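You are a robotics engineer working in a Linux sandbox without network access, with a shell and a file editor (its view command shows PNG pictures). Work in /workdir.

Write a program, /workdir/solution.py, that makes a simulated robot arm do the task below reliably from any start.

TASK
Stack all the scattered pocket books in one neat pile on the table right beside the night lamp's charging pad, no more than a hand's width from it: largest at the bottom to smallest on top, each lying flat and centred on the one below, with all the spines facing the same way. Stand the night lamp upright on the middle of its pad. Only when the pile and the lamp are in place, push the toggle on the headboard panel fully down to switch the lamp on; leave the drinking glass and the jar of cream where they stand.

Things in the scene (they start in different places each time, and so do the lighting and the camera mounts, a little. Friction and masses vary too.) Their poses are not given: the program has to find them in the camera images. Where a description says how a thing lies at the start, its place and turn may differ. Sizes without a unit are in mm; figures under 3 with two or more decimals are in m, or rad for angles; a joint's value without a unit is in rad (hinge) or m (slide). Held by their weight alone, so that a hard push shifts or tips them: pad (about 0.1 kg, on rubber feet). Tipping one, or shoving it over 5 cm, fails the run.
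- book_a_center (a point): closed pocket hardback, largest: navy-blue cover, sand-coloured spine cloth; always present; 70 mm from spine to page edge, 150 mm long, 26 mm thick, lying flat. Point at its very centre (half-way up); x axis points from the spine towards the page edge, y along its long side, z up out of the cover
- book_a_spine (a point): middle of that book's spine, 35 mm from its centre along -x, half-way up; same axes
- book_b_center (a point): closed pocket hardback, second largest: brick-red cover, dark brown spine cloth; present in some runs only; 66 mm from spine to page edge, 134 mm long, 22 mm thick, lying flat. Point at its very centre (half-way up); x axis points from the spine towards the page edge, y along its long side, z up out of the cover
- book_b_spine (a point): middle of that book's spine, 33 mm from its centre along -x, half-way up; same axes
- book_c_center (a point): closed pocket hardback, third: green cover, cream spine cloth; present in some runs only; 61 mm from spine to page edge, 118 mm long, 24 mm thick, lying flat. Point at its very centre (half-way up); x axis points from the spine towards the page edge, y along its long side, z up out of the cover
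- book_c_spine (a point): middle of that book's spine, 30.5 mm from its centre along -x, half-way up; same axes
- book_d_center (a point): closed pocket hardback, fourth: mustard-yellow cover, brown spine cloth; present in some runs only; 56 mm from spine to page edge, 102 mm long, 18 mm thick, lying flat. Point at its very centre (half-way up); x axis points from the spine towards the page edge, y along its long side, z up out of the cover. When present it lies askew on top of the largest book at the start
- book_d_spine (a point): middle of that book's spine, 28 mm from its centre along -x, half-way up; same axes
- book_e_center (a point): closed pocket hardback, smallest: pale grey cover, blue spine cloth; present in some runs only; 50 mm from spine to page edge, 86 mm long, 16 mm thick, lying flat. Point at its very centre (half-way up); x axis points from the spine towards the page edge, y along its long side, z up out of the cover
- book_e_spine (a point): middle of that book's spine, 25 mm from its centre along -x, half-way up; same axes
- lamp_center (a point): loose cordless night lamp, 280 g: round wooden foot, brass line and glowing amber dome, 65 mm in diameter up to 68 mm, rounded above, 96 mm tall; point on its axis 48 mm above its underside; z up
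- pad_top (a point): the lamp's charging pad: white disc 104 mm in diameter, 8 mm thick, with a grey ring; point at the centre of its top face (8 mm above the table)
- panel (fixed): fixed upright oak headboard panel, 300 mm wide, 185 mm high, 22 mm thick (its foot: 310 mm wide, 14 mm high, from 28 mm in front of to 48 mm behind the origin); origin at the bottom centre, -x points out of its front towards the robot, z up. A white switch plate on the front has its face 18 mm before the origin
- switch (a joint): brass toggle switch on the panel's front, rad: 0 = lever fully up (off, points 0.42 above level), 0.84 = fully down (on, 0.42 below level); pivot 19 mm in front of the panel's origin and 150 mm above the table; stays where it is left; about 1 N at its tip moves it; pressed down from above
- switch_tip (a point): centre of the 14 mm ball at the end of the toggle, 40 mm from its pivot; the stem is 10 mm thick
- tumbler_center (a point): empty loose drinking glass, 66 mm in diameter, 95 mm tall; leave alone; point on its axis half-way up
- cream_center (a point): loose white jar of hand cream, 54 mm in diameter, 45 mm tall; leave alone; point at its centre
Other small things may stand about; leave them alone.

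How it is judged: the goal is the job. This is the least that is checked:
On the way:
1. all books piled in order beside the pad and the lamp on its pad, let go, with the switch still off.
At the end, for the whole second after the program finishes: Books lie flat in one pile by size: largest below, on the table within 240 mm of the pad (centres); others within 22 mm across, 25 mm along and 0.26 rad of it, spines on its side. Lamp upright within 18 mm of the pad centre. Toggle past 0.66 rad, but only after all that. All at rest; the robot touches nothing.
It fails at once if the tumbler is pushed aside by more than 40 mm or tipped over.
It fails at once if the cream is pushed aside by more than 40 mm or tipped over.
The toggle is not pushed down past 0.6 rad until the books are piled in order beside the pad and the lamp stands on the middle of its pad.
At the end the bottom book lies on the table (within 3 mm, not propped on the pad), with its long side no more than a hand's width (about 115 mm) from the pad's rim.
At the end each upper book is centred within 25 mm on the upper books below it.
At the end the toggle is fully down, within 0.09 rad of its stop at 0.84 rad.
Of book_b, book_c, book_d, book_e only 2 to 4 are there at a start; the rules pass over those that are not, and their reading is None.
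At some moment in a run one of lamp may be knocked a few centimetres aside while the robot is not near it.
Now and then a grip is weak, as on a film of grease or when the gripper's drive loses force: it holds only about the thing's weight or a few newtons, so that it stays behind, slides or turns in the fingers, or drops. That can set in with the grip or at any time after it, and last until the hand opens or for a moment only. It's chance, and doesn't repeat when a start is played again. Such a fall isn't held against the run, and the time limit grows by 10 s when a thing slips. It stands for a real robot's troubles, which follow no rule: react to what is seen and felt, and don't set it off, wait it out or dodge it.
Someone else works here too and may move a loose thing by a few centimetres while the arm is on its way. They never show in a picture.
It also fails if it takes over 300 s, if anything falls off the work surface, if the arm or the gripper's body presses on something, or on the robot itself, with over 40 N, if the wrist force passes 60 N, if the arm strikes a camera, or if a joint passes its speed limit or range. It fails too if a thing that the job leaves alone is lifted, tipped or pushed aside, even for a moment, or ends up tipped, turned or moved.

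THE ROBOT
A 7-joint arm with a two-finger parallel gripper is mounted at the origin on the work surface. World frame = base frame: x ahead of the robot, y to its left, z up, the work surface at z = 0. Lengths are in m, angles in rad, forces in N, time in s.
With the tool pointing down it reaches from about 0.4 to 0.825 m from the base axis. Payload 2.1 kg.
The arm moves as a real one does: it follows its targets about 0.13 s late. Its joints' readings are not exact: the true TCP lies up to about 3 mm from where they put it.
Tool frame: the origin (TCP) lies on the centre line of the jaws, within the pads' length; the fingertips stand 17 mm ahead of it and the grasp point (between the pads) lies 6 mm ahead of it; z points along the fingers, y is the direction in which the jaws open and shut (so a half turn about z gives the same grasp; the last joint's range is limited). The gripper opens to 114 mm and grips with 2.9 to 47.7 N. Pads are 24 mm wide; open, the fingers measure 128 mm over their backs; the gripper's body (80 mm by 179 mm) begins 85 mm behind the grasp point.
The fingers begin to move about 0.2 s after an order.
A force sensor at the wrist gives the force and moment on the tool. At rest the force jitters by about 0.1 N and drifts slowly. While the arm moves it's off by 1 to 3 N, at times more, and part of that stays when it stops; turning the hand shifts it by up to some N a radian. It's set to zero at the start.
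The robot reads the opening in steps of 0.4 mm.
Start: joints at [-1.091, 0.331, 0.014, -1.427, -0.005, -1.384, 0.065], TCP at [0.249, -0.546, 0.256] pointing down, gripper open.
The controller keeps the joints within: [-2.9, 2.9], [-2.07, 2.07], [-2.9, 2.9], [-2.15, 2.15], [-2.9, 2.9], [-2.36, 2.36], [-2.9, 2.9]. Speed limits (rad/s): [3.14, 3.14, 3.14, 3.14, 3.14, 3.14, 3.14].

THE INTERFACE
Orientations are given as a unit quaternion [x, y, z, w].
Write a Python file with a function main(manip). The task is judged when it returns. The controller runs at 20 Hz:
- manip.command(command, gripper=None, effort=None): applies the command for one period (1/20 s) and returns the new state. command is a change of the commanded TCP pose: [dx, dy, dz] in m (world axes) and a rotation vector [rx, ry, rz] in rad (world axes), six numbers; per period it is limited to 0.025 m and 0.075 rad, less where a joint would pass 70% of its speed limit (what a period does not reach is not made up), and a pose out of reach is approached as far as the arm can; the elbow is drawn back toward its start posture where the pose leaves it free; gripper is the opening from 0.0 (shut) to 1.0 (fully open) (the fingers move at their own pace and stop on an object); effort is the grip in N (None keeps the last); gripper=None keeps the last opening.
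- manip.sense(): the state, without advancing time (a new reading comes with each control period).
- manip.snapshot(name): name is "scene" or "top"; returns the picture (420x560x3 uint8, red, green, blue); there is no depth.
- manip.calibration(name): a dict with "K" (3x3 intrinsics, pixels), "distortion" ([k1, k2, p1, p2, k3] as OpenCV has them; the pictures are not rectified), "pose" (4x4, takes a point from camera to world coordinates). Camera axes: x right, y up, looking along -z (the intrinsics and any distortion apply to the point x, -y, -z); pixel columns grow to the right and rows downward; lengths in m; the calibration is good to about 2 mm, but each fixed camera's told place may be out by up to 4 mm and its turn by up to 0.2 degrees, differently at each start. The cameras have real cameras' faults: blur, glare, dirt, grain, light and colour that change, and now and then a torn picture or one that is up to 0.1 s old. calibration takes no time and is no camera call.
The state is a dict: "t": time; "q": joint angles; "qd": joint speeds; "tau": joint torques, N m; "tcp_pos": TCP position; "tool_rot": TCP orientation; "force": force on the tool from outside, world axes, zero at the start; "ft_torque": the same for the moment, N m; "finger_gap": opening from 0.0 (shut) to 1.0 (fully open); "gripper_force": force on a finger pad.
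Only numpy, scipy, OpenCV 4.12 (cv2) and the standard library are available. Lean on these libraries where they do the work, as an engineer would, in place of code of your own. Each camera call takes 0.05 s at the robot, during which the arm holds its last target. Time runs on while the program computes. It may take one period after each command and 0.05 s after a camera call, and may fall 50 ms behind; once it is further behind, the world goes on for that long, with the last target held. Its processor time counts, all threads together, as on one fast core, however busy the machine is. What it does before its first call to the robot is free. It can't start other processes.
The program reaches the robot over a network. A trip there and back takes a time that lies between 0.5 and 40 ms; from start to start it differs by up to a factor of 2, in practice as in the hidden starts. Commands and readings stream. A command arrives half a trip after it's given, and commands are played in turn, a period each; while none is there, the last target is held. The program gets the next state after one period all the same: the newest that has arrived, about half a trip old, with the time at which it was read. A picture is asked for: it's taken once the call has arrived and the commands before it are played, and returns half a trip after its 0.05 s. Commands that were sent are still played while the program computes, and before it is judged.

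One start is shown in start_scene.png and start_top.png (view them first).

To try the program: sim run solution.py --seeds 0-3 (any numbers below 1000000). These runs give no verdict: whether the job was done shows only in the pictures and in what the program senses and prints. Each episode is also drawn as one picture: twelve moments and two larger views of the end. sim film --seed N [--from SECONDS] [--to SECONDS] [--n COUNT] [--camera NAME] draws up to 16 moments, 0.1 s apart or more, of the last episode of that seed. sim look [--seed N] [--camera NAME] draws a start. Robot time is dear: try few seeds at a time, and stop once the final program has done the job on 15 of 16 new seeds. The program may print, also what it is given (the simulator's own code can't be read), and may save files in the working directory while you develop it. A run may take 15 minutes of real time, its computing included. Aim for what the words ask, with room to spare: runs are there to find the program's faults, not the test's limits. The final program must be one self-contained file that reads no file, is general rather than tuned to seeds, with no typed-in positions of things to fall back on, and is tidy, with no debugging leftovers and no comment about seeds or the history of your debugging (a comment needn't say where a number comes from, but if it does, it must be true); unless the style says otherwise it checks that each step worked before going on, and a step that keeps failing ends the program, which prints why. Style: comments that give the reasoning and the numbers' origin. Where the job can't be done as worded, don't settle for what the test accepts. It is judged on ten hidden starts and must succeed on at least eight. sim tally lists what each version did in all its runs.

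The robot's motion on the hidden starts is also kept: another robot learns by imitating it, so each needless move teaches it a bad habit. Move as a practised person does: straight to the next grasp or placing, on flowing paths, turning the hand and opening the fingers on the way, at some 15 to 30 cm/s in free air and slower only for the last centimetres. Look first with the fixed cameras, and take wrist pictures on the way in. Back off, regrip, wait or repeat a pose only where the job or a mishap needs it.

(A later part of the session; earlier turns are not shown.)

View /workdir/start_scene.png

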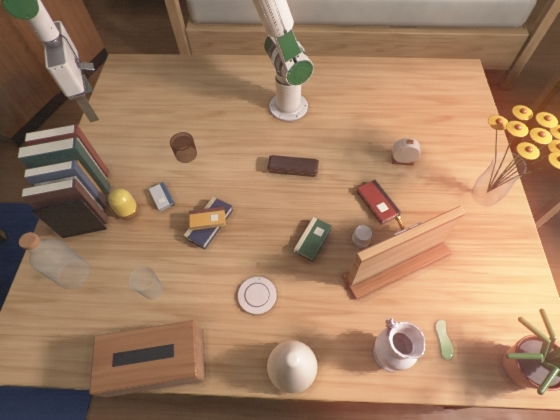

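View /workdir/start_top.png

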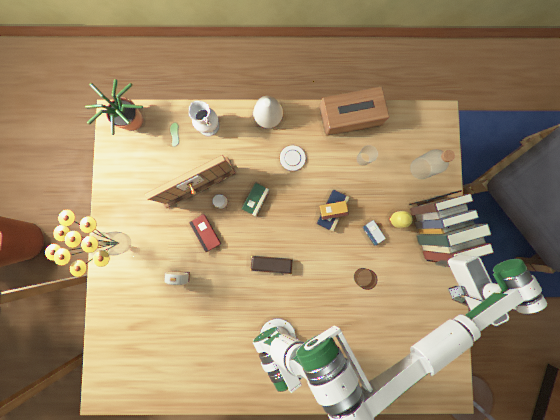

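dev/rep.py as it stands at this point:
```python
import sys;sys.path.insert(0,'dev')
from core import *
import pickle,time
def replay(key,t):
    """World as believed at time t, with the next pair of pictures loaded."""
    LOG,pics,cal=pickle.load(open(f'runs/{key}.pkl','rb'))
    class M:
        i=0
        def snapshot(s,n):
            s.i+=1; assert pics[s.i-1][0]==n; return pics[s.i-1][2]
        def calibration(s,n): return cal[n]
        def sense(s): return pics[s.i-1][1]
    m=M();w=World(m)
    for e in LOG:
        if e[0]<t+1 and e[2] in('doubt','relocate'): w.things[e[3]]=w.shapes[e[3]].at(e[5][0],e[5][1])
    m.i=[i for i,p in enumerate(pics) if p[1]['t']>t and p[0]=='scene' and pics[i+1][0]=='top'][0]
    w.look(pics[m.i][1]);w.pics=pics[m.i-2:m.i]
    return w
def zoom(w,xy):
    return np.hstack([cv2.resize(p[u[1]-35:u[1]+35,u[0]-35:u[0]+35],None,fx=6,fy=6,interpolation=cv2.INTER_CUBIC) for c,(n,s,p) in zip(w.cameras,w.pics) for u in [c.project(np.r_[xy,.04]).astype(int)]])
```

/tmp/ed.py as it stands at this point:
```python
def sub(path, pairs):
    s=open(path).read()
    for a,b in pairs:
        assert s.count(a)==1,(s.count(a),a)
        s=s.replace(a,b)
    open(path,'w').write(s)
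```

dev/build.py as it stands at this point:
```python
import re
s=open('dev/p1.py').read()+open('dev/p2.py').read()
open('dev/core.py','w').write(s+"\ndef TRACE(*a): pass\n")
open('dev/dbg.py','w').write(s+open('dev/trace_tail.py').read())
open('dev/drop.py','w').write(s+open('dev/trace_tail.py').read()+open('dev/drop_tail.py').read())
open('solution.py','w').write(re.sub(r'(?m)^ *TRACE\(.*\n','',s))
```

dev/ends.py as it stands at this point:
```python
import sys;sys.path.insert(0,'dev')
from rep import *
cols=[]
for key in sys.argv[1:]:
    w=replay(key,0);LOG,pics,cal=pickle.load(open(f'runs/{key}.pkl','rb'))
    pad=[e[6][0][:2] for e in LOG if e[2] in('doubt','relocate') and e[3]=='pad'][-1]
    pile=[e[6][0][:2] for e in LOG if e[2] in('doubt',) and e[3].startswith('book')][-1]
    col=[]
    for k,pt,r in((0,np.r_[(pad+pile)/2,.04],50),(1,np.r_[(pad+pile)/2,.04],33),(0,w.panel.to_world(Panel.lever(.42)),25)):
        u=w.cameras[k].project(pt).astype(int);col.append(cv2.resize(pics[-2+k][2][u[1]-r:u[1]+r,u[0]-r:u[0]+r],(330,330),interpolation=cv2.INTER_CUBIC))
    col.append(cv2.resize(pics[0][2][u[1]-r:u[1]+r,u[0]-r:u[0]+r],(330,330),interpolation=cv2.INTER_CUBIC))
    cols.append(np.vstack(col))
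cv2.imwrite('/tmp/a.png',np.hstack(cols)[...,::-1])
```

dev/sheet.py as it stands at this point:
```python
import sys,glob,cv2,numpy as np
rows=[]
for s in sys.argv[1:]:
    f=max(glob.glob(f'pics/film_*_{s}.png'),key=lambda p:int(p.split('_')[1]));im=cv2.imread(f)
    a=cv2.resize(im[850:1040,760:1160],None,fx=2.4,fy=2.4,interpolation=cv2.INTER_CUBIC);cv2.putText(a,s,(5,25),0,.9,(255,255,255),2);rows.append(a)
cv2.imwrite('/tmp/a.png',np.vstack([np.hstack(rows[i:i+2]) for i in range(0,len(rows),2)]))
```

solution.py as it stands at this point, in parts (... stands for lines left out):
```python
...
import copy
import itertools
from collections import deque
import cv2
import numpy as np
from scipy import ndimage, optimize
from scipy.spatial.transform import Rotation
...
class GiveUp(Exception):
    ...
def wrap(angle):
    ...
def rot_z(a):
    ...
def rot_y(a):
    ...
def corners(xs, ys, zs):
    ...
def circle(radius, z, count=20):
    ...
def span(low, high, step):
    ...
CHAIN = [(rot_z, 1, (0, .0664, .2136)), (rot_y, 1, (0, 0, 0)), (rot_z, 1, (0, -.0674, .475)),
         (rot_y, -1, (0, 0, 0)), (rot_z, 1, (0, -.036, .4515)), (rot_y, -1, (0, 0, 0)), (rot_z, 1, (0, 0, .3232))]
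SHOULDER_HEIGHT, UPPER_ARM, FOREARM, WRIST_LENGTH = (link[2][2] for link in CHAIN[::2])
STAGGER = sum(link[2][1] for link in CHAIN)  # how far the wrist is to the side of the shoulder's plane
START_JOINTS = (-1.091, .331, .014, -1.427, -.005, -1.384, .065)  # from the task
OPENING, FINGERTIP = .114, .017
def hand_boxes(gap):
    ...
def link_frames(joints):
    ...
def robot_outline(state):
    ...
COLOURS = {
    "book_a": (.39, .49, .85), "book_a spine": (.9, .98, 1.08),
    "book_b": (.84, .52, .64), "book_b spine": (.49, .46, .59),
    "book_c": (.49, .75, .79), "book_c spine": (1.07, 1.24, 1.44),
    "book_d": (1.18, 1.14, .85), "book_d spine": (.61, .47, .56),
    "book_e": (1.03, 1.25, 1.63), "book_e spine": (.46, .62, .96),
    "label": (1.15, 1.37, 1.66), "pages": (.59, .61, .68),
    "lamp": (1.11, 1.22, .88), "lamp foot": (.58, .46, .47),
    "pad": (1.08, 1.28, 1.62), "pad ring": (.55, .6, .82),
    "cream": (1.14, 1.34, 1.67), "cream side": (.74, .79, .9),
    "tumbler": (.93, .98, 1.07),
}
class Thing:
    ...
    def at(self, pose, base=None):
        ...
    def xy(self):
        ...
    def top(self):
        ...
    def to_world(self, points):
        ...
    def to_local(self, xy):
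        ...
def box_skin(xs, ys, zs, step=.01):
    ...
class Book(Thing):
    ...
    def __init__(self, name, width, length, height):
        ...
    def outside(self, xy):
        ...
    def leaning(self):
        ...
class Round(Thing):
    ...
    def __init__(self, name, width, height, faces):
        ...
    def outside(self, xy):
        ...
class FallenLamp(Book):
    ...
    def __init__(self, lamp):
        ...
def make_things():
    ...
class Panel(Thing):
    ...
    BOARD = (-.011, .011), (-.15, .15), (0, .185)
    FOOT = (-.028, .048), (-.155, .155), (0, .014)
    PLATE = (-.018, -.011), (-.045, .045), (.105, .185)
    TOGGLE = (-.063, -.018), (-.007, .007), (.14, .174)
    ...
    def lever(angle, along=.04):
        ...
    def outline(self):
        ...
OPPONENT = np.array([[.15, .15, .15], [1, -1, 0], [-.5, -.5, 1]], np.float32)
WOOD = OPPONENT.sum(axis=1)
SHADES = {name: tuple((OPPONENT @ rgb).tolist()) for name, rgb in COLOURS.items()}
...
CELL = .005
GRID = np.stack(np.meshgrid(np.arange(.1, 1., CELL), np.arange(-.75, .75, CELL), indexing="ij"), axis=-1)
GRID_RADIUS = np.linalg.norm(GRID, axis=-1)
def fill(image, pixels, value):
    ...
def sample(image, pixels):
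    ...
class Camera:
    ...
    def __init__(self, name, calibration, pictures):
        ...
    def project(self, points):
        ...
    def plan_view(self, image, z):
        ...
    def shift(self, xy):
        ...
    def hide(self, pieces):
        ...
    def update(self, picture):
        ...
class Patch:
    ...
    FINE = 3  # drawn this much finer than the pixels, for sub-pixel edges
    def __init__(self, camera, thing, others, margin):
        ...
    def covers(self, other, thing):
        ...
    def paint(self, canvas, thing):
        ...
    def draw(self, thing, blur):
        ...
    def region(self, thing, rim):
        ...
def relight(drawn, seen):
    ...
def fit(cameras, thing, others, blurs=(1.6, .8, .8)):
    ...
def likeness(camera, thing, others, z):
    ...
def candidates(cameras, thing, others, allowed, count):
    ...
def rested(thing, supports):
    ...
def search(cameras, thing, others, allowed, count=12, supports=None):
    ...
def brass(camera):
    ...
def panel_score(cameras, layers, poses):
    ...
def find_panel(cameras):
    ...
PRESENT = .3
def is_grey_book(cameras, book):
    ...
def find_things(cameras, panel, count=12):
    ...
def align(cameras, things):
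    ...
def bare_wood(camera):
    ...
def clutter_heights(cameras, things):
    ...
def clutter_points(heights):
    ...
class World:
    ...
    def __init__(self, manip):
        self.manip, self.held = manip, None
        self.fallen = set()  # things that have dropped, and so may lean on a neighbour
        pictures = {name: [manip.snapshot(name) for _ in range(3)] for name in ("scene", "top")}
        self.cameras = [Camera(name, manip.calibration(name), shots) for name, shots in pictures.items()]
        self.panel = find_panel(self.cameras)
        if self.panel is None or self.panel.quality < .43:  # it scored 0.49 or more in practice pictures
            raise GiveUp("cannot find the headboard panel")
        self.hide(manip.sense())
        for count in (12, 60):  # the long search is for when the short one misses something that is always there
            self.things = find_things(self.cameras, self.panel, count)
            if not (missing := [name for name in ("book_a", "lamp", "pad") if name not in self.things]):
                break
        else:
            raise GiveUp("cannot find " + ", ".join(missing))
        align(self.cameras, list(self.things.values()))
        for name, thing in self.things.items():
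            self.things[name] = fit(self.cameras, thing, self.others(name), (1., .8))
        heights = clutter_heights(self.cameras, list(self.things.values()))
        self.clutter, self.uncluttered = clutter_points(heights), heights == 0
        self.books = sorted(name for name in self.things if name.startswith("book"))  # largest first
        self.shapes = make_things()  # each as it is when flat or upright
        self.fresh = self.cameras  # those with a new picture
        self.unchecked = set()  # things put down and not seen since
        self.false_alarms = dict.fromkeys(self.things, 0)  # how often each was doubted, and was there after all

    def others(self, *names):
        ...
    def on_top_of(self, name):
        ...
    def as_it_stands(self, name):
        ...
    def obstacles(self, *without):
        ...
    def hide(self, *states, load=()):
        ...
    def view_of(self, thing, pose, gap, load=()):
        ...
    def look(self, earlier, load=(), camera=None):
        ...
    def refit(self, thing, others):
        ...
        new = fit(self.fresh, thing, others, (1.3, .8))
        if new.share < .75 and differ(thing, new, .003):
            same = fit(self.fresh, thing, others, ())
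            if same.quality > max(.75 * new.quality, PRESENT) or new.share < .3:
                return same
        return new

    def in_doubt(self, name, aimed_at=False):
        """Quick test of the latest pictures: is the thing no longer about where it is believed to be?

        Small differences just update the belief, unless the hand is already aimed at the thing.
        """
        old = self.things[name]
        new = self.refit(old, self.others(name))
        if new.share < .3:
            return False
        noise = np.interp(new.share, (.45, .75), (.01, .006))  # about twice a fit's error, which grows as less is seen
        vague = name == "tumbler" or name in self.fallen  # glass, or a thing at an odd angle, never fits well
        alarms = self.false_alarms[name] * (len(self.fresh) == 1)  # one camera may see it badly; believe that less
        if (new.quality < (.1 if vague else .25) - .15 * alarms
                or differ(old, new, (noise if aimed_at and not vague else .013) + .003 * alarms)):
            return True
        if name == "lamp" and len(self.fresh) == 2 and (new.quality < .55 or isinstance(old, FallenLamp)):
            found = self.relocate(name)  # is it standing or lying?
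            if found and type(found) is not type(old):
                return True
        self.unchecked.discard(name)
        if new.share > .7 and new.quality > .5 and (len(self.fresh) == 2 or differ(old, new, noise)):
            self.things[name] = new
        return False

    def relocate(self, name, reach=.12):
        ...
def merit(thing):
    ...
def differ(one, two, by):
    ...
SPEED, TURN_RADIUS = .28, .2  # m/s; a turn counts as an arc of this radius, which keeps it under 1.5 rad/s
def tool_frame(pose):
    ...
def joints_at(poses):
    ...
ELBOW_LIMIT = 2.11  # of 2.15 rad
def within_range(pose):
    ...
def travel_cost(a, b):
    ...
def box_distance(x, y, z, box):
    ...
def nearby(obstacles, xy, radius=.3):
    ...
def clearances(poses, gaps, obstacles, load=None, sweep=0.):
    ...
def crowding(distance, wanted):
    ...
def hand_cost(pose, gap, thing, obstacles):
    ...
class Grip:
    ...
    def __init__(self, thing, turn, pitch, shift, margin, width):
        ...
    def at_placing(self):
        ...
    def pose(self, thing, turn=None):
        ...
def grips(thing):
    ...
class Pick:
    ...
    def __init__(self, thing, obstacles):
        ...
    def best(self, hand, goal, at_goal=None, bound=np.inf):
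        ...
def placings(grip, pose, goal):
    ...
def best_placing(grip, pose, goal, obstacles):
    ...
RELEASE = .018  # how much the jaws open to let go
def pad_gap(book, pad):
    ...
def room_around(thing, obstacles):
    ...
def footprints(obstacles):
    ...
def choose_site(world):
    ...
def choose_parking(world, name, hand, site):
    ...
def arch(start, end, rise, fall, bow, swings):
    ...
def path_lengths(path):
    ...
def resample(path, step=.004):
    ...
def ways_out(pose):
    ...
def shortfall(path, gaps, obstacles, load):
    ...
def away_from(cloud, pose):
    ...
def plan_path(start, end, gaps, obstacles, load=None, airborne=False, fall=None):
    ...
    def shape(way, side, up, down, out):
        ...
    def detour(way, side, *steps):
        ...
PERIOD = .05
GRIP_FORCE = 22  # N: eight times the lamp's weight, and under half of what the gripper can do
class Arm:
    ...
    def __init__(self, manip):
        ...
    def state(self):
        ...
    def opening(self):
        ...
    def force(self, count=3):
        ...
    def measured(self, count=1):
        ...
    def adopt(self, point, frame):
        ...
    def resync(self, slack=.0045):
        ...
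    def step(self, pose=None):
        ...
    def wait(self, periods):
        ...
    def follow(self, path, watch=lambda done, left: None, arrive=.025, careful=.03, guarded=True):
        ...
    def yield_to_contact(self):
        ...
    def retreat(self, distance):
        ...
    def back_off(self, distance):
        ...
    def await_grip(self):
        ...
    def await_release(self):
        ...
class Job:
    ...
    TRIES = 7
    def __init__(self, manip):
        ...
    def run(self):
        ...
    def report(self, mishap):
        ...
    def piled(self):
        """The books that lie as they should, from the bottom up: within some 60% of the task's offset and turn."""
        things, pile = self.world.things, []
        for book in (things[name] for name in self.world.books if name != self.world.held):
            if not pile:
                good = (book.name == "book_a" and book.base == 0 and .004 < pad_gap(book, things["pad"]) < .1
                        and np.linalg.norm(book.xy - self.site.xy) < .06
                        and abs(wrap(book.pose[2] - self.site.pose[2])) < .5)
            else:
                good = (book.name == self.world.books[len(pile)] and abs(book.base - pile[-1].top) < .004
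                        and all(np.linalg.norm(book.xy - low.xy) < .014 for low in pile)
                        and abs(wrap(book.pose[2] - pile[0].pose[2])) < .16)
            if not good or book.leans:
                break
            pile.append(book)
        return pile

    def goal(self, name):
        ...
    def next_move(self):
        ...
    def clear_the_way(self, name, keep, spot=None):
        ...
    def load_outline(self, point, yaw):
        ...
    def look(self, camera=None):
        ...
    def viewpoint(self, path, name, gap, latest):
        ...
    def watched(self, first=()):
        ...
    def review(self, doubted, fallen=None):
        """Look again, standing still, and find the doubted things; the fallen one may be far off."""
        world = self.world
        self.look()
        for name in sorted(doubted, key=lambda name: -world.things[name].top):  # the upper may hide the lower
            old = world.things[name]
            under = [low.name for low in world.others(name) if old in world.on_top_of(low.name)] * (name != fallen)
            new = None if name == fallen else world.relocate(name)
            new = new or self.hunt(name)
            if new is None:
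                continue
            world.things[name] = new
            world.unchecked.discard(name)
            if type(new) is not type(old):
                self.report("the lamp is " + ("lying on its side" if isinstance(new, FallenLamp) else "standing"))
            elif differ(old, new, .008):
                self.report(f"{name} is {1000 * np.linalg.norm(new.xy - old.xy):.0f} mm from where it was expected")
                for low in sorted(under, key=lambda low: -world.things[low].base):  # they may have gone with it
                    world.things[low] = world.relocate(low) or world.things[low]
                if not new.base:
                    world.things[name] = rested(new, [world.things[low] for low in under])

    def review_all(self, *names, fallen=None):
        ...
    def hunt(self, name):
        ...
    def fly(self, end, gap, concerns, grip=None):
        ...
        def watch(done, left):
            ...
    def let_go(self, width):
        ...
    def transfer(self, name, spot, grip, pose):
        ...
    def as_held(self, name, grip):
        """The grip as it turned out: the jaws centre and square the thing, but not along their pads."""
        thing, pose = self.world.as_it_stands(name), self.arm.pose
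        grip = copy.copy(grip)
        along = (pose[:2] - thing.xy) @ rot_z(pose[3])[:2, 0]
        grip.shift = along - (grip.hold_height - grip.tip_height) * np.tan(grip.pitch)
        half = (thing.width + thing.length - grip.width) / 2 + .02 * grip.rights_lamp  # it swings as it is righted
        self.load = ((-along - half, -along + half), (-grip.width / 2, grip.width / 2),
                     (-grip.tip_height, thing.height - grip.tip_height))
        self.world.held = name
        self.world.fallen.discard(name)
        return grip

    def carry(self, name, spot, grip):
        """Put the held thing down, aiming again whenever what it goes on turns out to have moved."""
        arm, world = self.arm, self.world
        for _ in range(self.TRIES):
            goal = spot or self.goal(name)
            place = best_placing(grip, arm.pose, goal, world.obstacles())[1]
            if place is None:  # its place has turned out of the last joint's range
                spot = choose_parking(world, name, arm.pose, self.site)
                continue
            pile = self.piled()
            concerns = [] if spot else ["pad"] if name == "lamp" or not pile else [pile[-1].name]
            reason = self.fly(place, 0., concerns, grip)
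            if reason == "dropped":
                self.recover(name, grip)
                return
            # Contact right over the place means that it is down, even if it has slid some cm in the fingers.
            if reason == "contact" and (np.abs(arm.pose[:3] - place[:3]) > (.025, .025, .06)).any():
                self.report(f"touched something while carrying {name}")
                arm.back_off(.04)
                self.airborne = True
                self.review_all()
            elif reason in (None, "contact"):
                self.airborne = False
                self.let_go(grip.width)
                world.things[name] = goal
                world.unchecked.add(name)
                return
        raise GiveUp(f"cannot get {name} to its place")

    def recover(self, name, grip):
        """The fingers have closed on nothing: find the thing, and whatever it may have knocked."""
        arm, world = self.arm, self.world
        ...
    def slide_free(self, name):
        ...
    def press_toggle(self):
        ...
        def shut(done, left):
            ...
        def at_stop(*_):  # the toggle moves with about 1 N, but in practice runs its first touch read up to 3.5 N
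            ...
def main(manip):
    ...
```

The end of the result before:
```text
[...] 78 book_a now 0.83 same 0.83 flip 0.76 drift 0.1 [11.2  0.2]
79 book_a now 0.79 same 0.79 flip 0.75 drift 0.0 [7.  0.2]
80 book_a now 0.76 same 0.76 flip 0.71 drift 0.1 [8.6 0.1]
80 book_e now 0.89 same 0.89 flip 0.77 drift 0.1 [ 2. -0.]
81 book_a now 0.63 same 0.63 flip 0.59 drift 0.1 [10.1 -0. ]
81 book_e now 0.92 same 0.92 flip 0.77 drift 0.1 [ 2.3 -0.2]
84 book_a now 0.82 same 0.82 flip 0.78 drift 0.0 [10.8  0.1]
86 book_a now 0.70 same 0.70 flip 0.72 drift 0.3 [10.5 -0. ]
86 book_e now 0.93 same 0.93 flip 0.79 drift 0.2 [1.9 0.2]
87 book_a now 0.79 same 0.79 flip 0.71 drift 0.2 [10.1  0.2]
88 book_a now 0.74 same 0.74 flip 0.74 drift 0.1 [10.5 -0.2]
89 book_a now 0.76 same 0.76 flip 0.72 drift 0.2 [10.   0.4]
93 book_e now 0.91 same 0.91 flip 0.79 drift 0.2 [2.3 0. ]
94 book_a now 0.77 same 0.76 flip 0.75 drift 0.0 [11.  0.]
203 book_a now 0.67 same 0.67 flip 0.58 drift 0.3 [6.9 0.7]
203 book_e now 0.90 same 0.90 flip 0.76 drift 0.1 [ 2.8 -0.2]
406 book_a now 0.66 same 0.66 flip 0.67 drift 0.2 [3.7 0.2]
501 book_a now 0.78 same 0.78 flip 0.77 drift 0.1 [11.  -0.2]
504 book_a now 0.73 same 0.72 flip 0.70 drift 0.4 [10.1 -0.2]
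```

```bash
cd /workdir; export OMP_NUM_THREADS=1; cat > dev/audit.py <<'EOF'
import sys,glob,os;sys.path.insert(0,'dev')
from rep import *
for f in sorted(glob.glob('runs/*.pkl'),key=os.path.getmtime):
    key=f[5:13];LOG,pics,cal=pickle.load(open(f,'rb'));w=replay(key,-5);out=[];cams={c.name:c for c in w.cameras}
    for e in LOG:
        if e[2] not in('doubt','relocate') or e[3] not in w.shapes: continue
        try: w.things[e[3]]=w.shapes[e[3]].at(e[6][0],e[6][1])
        except Exception: continue
        if e[2]=='doubt' and e[3]=='book_a' and e[6][3]>.3:
            P=[p for p in pics if p[1]['t']<=e[0]+1e-6][-e[4]:];w.hide(P[0][1],P[-1][1]);C=[]
            for n,s,p in P: cams[n].update(p);C.append(cams[n])
            a=w.things['book_a'];o=[t for t in w.others('book_a') if np.linalg.norm(t.xy-a.xy)>.06]
            s=fit(C,a,o,(1.3,.8));fl=fit(C,s.at(s.pose+(*(.005*rot_z(s.pose[2])[:2,0]),np.pi)),o,(2.,1.3,.8))
            out.append('%s%.0fs sh%.2f q%.2f %+.2f'%(''.join(c.name[0] for c in C),e[0],s.share,s.quality,s.quality-fl.quality))
    print(key[:4],'d' if 'book_d' in w.things else '-',' | '.join(out[:5]),flush=True)
EOF
python3 dev/audit.py
```

```text
15cd d s7s sh0.77 q0.76 +0.19 | s9s sh0.64 q0.77 +0.17 | st10s sh0.61 q0.72 +0.19 | st14s sh1.00 q0.84 +0.23 | s16s sh0.91 q0.56 +0.08
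1677 d s8s sh0.44 q0.62 -0.04 | st9s sh0.54 q0.84 +0.23 | s15s sh1.00 q0.88 +0.32 | st15s sh1.00 q0.88 +0.29 | s17s sh0.68 q0.77 +0.21
173f d s10s sh0.53 q0.77 +0.15 | s11s sh0.48 q0.69 +0.14 | st11s sh0.42 q0.67 +0.12 | s17s sh1.00 q0.82 +0.29 | st18s sh1.00 q0.82 +0.29
15f4 d s8s sh0.96 q0.80 +0.22 | st9s sh0.79 q0.77 +0.19 | s15s sh1.00 q0.88 +0.39 | st16s sh1.00 q0.88 +0.35 | s18s sh0.75 q0.60 +0.13
165d d s13s sh1.00 q0.84 +0.21 | st14s sh0.95 q0.83 +0.21 | s19s sh1.00 q0.78 +0.22 | st20s sh1.00 q0.77 +0.22 | s22s sh0.85 q0.39 +0.04
17b1 d s10s sh0.94 q0.71 +0.27 | st11s sh0.85 q0.74 +0.25 | s16s sh1.00 q0.87 +0.34 | st18s sh1.00 q0.83 +0.27 | s20s sh1.00 q0.86 +0.33
1801 d s8s sh0.72 q0.85 +0.28 | st10s sh0.54 q0.76 +0.21 | st15s sh1.00 q0.79 +0.23 | s16s sh0.73 q0.77 +0.20 | st17s sh0.58 q0.83 +0.20
16fb d s9s sh0.83 q0.75 +0.38 | st10s sh0.59 q0.75 +0.22 | s17s sh0.97 q0.19 +0.11 | st19s sh0.91 q0.32 +0.17 | st23s sh1.00 q0.82 +0.24
16c6 - s5s sh0.89 q0.79 +0.21 | st6s sh0.59 q0.75 +0.13 | s11s sh1.00 q0.82 +0.32 | st12s sh1.00 q0.86 +0.29 | s14s sh1.00 q0.47 +0.21
1715 d s10s sh0.78 q0.83 +0.31 | st10s sh0.61 q0.83 +0.22 | s14s sh0.98 q0.88 +0.32 | st15s sh1.00 q0.83 +0.28 | s16s sh0.67 q0.85 +0.19
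165d d t8s sh0.43 q0.83 +0.26 | st10s sh0.54 q0.77 +0.23 | s15s sh1.00 q0.79 +0.21 | st16s sh1.00 q0.84 +0.25 | s18s sh0.72 q0.68 +0.21
1664 d t8s sh0.48 q0.78 +0.17 | st10s sh0.56 q0.70 +0.28 | s14s sh0.86 q0.83 +0.37 | st15s sh0.56 q0.72 +0.26 | s20s sh1.00 q0.80 +0.29
1613 - st7s sh1.00 q0.86 +0.25 | s10s sh0.74 q0.79 +0.26
176d - s4s sh0.86 q0.81 +0.22 | st5s sh0.66 q0.78 +0.21 | s10s sh1.00 q0.86 +0.37 | st11s sh1.00 q0.86 +0.32 | s13s sh1.00 q0.56 +0.21
17da d s10s sh0.83 q0.78 +0.27 | st11s sh0.61 q0.69 +0.10 | s16s sh0.99 q0.75 +0.22 | st16s sh0.98 q0.77 +0.20 | s18s sh0.79 q0.64 +0.14
17f5 - s4s sh1.00 q0.69 +0.21 | st5s sh0.98 q0.62 +0.23 | s10s sh1.00 q0.86 +0.28 | st11s sh1.00 q0.87 +0.27 | s13s sh0.70 q0.80 +0.19
16ff d s10s sh0.87 q0.73 +0.23 | st11s sh0.56 q0.69 +0.08 | s14s sh0.71 q0.74 +0.19 | st15s sh0.55 q0.71 +0.09 | s19s sh1.00 q0.77 +0.22
182d d t10s sh0.60 q0.71 +0.23 | st11s sh0.62 q0.64 +0.16 | s17s sh1.00 q0.69 +0.14 | st18s sh1.00 q0.85 +0.24 | s21s sh0.94 q0.64 +0.17
16a1 d s8s sh0.74 q0.82 +0.21 | st9s sh0.63 q0.80 +0.21 | s14s sh1.00 q0.76 +0.28 | st15s sh1.00 q0.80 +0.28 | s19s sh0.75 q0.19 +0.07
16d9 d s8s sh0.72 q0.85 +0.24 | st8s sh0.57 q0.83 +0.21 | s13s sh1.00 q0.76 +0.27 | st15s sh1.00 q0.84 +0.28 | s16s sh1.00 q0.37 +0.14
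1712 d s7s sh0.83 q0.76 +0.15 | st8s sh0.47 q0.73 +0.12 | s12s sh1.00 q0.85 +0.26 | st13s sh1.00 q0.85 +0.22 | s14s sh0.63 q0.66 +0.14
16a7 d s7s sh0.71 q0.48 -0.33 | st9s sh0.51 q0.54 -0.18 | s14s sh1.00 q0.46 -0.38 | st14s sh1.00 q0.53 -0.33 | s16s sh0.86 q0.30 -0.31
17c2 d s8s sh0.59 q0.76 +0.22 | st9s sh0.54 q0.72 +0.24 | s15s sh1.00 q0.88 +0.32 | st16s sh1.00 q0.85 +0.31 | s19s sh0.70 q0.73 +0.31
```

```bash
cd /workdir; export OMP_NUM_THREADS=1; cat > /tmp/e1.py <<'EOF'
import sys;sys.path.insert(0,'/tmp')
from ed import sub
sub('dev/p2.py',[('''        self.false_alarms = dict''','''        # Books that may be believed the wrong way round. The largest one's spine is nearly the wood's colour,
        # so it takes its label to tell, and a book on top may hide that.
        self.unsure = {"book_a"} if "book_d" in self.things else set()
        self.false_alarms = dict'''),
('''    def in_doubt(self, name, aimed_at=False):''','''    def turn_round(self, book):
        """Try a fitted book with its spine on the other side, and believe that if it is clearly better."""
        across = .005 * rot_z(book.pose[2])[:2, 0]  # with the covers matched, the middles are up to 1 cm apart
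        other = fit(self.fresh, book.at(book.pose + (*across, np.pi)), self.others(book.name), (2., 1.3, .8))
        # In practice pictures the uncovered largest book mostly fitted 0.2 or more better the right way round.
        if book.quality > other.quality + .15:
            self.unsure.discard(book.name)
        if wrong := other.quality > book.quality + .1:
            self.things[book.name] = other
        return wrong

    def in_doubt(self, name, aimed_at=False):'''),
('''        noise = np.interp(new.share''','''        if name in self.unsure and new.share > .45 and self.turn_round(new):
            return True
        noise = np.interp(new.share'''),
('''abs(wrap(book.pose[2] - self.site.pose[2])) < .5)''','''abs(np.sin(book.pose[2] - self.site.pose[2])) < .5)'''),
('''mm from where it was expected")
''','''mm from where it was expected")
                world.unsure |= {name} & set(world.books)
'''),
('''        along = (pose[:2] - thing.xy) @ rot_z(pose[3])[:2, 0]
''','''        if thing.freedoms == 3 and np.cos(pose[3] - thing.pose[2] - grip.turn) < 0:
            grip.turn += np.pi  # the last look showed it to lie the other way round
        along = (pose[:2] - thing.xy) @ rot_z(pose[3])[:2, 0]
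'''),
('''                world.unchecked.add(name)
                return
''','''                world.unchecked.add(name)
                if spot and "book_a" in world.unsure and not self.piled() and not world.on_top_of("book_a"):
                    self.look()  # while the fingers open, see the book that has just been uncovered
                    if world.in_doubt("book_a"):
                        self.site = choose_site(world)
                return
'''),
])
EOF
python3 /tmp/e1.py; python3 dev/build.py; awk 'length>120' solution.py;  sim run dev/dbg.py --seeds 504,406,501 | tee /tmp/r.txt | grep -v drawn; K=$(grep KEY /tmp/r.txt | awk '{print $2}'); for k in $K; do python3 dev/an.py $k 4 17 | grep -E "book_a|flown";echo; done; python3 dev/ends.py $K
```

View /tmp/a.png

```text
seed 504: ran (49.54 s, 2.46 s of it while the program computed)
  peaks (forces smoothed over 0.04 s; joint_speed as a share of its limit): {'wrist_N': 12.78, 'joint_speed': 0.57}; upsets: ['lamp knocked at 38.4 s']
  printed:
    39.0 s: lamp is 69 mm from where it was expected
    done: books piled, lamp on its pad, switch on
    KEY 168010b6
seed 406: ran (44.2 s, 1.59 s of it while the program computed)
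  peaks (forces smoothed over 0.04 s; joint_speed as a share of its limit): {'wrist_N': 9.41, 'joint_speed': 0.4}; upsets: ['lamp knocked at 31.7 s']
  printed:
    33.1 s: lamp is 70 mm from where it was expected
    done: books piled, lamp on its pad, switch on
    KEY 16a7cd23
seed 501: ran (61.56 s, 4.12 s of it while the program computed)
  peaks (forces smoothed over 0.04 s; joint_speed as a share of its limit): {'wrist_N': 8.05, 'joint_speed': 0.41}; upsets: ['lamp knocked at 35.9 s']
  printed:
    11.3 s: book_a slipped out of the fingers
    40.6 s: lamp is 42 mm from where it was expected
    47.8 s: lamp slipped out of the fingers
    49.3 s: lamp is 8 mm from where it was expected
    done: books piled, lamp on its pad, switch on
    KEY 167b37b0
3 run
5.28 flown [None]
7.47 flown [None]
7.67 doubt book_a 2 d [-0.3  0.8 -1.2] z 0.000 q 0.66 sh 0.99
8.05 plan book_a 1.2 {'pitch': 0.0, 'shift': 0.0, 'gap': 0.096} (np.float64(0.0), 'book_d')
8.98 doubt book_a 1 d [-0.7  0.9 -1. ] z 0.000 q 0.81 sh 0.72
9.73 flown [None]
9.99 doubt book_a 2 d [-0.5  0.6 -0.5] z 0.000 q 0.76 sh 0.64
12.27 flown [None]
14.75 doubt book_a 1 d [ 1.6  1.1 -0.4] z 0.000 q 0.83 sh 1.00
15.35 flown [None]
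15.60 doubt book_a 2 d [1.8 1.6 0.1] z 0.000 q 0.85 sh 1.00

6.12 flown [None]
6.35 doubt book_a 2 d [0. 0. 0.] z 0.000 q 0.48 sh 0.37
6.35 plan book_a 2.0 {'pitch': 0.0, 'shift': 0.0, 'gap': 0.096} (np.float64(0.0), 'book_d')
7.38 doubt book_a 1 d [0. 0. 0.] z 0.000 q 0.43 sh 0.61
7.60 relocate book_a 2 d [ 0.7 -2.   2.6] z 0.000 q 0.76 sh 0.62
7.60 flown ['doubt']
7.60 plan book_a 1.8 {'pitch': 0.0, 'shift': 0.0, 'gap': 0.096} (np.float64(0.0), 'book_d')
7.79 doubt book_a 1 d [-0.1  0.8 -1.1] z 0.000 q 0.78 sh 0.67
8.59 flown [None]
8.81 doubt book_a 2 d [-0.3  1.5 -2.4] z 0.000 q 0.73 sh 0.52
11.99 flown [None]
13.88 doubt book_a 1 d [-1.   0.5 -2.3] z 0.000 q 0.77 sh 1.00
14.53 flown [None]
14.80 doubt book_a 2 d [-1.8 -0.3 -2.7] z 0.000 q 0.83 sh 1.00
16.48 doubt book_a 1 d [-0.2  1.8 -1.9] z 0.000 q 0.72 sh 0.78

5.28 flown [None]
7.55 flown [None]
7.77 doubt book_a 2 d [-0.2  1.3 -0.6] z 0.000 q 0.60 sh 0.34
7.77 plan book_a 3.2 {'pitch': 0.0, 'shift': 0.0, 'gap': 0.096} (np.float64(0.0), 'book_d')
8.96 doubt book_a 1 d [ 0.3 -1.7  1.8] z 0.000 q 0.72 sh 0.46
9.18 relocate book_a 2 d [-0.1  0.  -0.1] z 0.000 q 0.90 sh 0.51
9.18 flown ['doubt']
9.23 plan book_a 1.8 {'pitch': 0.0, 'shift': 0.0, 'gap': 0.096} (np.float64(0.0), 'book_d')
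9.37 doubt book_a 1 d [-0.3 -0.1 -0.1] z 0.000 q 0.89 sh 0.70
10.22 flown [None]
10.54 doubt book_a 2 d [-0.3 -1.   0.8] z 0.000 q 0.86 sh 0.56
11.30 flown ['dropped']
12.57 relocate book_a 2 d [-2.2  3.7  0.2] z 0.000 q 0.88 sh 0.80
12.67 plan book_a 1.8 {'pitch': 0.0, 'shift': 0.0, 'gap': 0.096} (np.float64(0.0), 'book_d')
12.80 doubt book_a 1 d [0.4 0.1 0. ] z 0.000 q 0.88 sh 0.80
13.70 flown [None]
13.96 doubt book_a 2 d [-0.1 -0.7  0.2] z 0.000 q 0.86 sh 0.56
```

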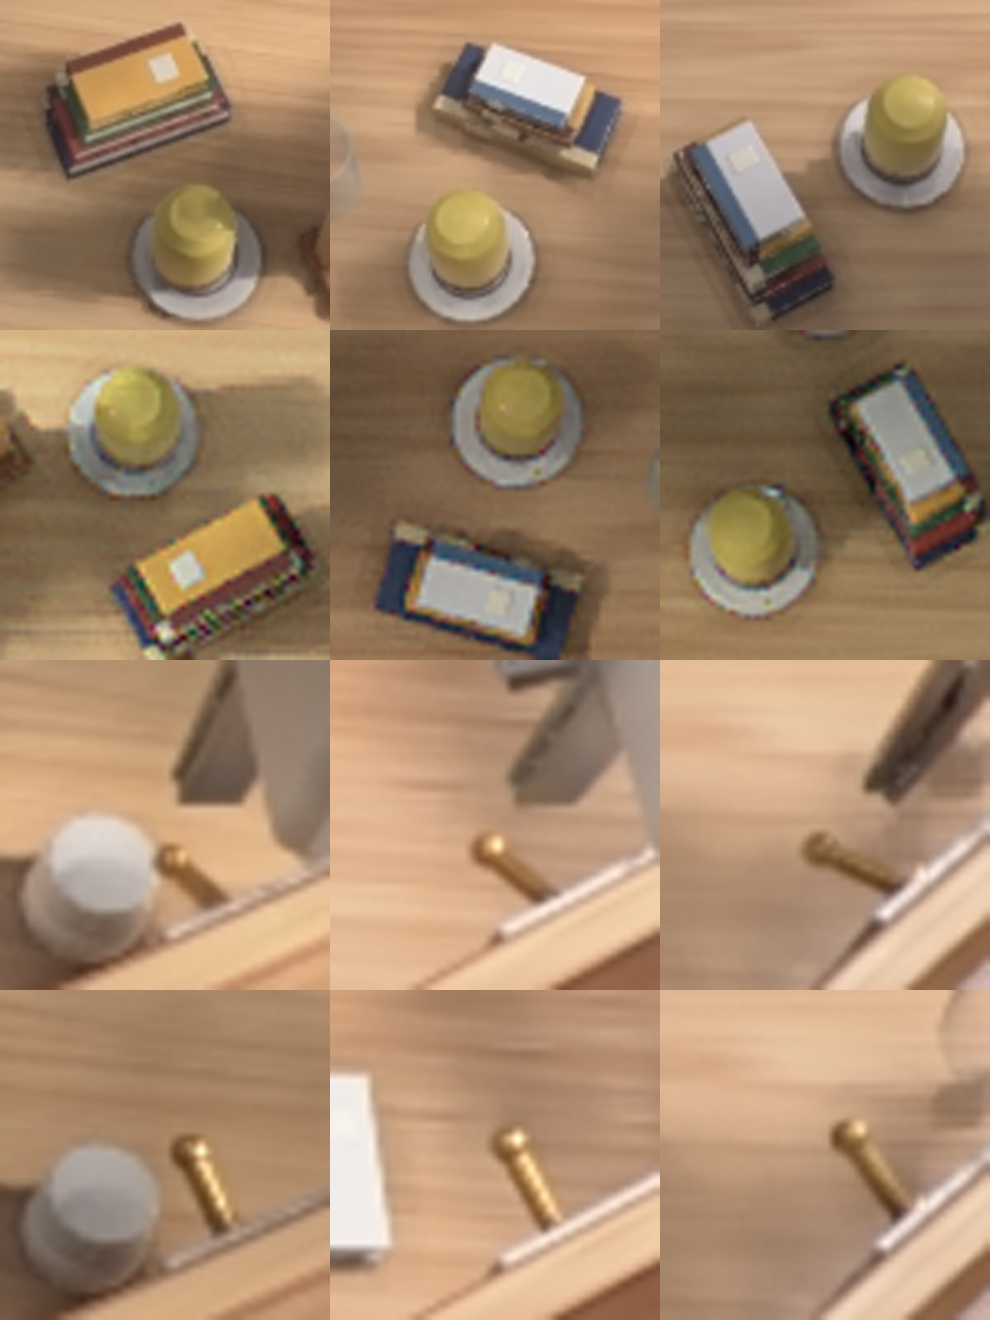

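```bash
cd /workdir; export OMP_NUM_THREADS=1; cat > dev/sheet.py <<'EOF'
import sys,glob,cv2,numpy as np
cols=[]
for s in sys.argv[1:]:
    f=max(glob.glob(f'pics/film_*_{s}.png'),key=lambda p:int(p.split('_')[1]));im=cv2.imread(f);col=[]
    a=cv2.resize(im[800:1050,680:1160],(490,255),interpolation=cv2.INTER_AREA);cv2.putText(a,s,(5,25),0,.9,(255,255,255),2);col.append(a)
    for (y0,y1,x0,x1),r in(((890,1030,790,1010),72),((820,930,230,370),52)):
        w=im[y0:y1,x0:x1].astype(np.float32)+1;m=cv2.blur((w[...,1]-w[...,0])/w[...,2]+2*(w[...,1]/w[...,2]).clip(0,1),(r//4,r//4));y,x=np.unravel_index(m.argmax(),m.shape)
        col.append(cv2.resize(im[y0+y-r:y0+y+r,x0+x-r-8:x0+x+r+8],(490,440),interpolation=cv2.INTER_CUBIC))
    cols.append(np.vstack(col))
cv2.imwrite('/tmp/a.png',np.hstack(cols))
EOF
md5sum solution.py; sim run solution.py --seeds 600-603 | grep -v drawn;  python3 dev/sheet.py 600 601 602 603
```

View /tmp/a.png

```text
afdd4ed8752c9c20c19afde50ee0f0a7  solution.py
seed 600: ran (51.37 s, 1.88 s of it while the program computed)
  peaks (forces smoothed over 0.04 s; joint_speed as a share of its limit): {'wrist_N': 9.27, 'joint_speed': 0.49}
  printed:
    done: books piled, lamp on its pad, switch on
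seed 601: ran (57.21 s, 3.19 s of it while the program computed)
  peaks (forces smoothed over 0.04 s; joint_speed as a share of its limit): {'wrist_N': 6.98, 'joint_speed': 0.43}; upsets: ['lamp knocked at 8.9 s']
  printed:
    10.8 s: lamp is 72 mm from where it was expected
    24.9 s: book_c slipped out of the fingers
    done: books piled, lamp on its pad, switch on
seed 602: ran (54.24 s, 2.48 s of it while the program computed)
  peaks (forces smoothed over 0.04 s; joint_speed as a share of its limit): {'wrist_N': 7.98, 'joint_speed': 0.48}
  printed:
    18.2 s: book_b slipped out of the fingers
    done: books piled, lamp on its pad, switch on
seed 603: ran (48.64 s, 2.23 s of it while the program computed)
  peaks (forces smoothed over 0.04 s; joint_speed as a share of its limit): {'wrist_N': 8.29, 'joint_speed': 0.47}
  printed:
    done: books piled, lamp on its pad, switch on
4 run
```

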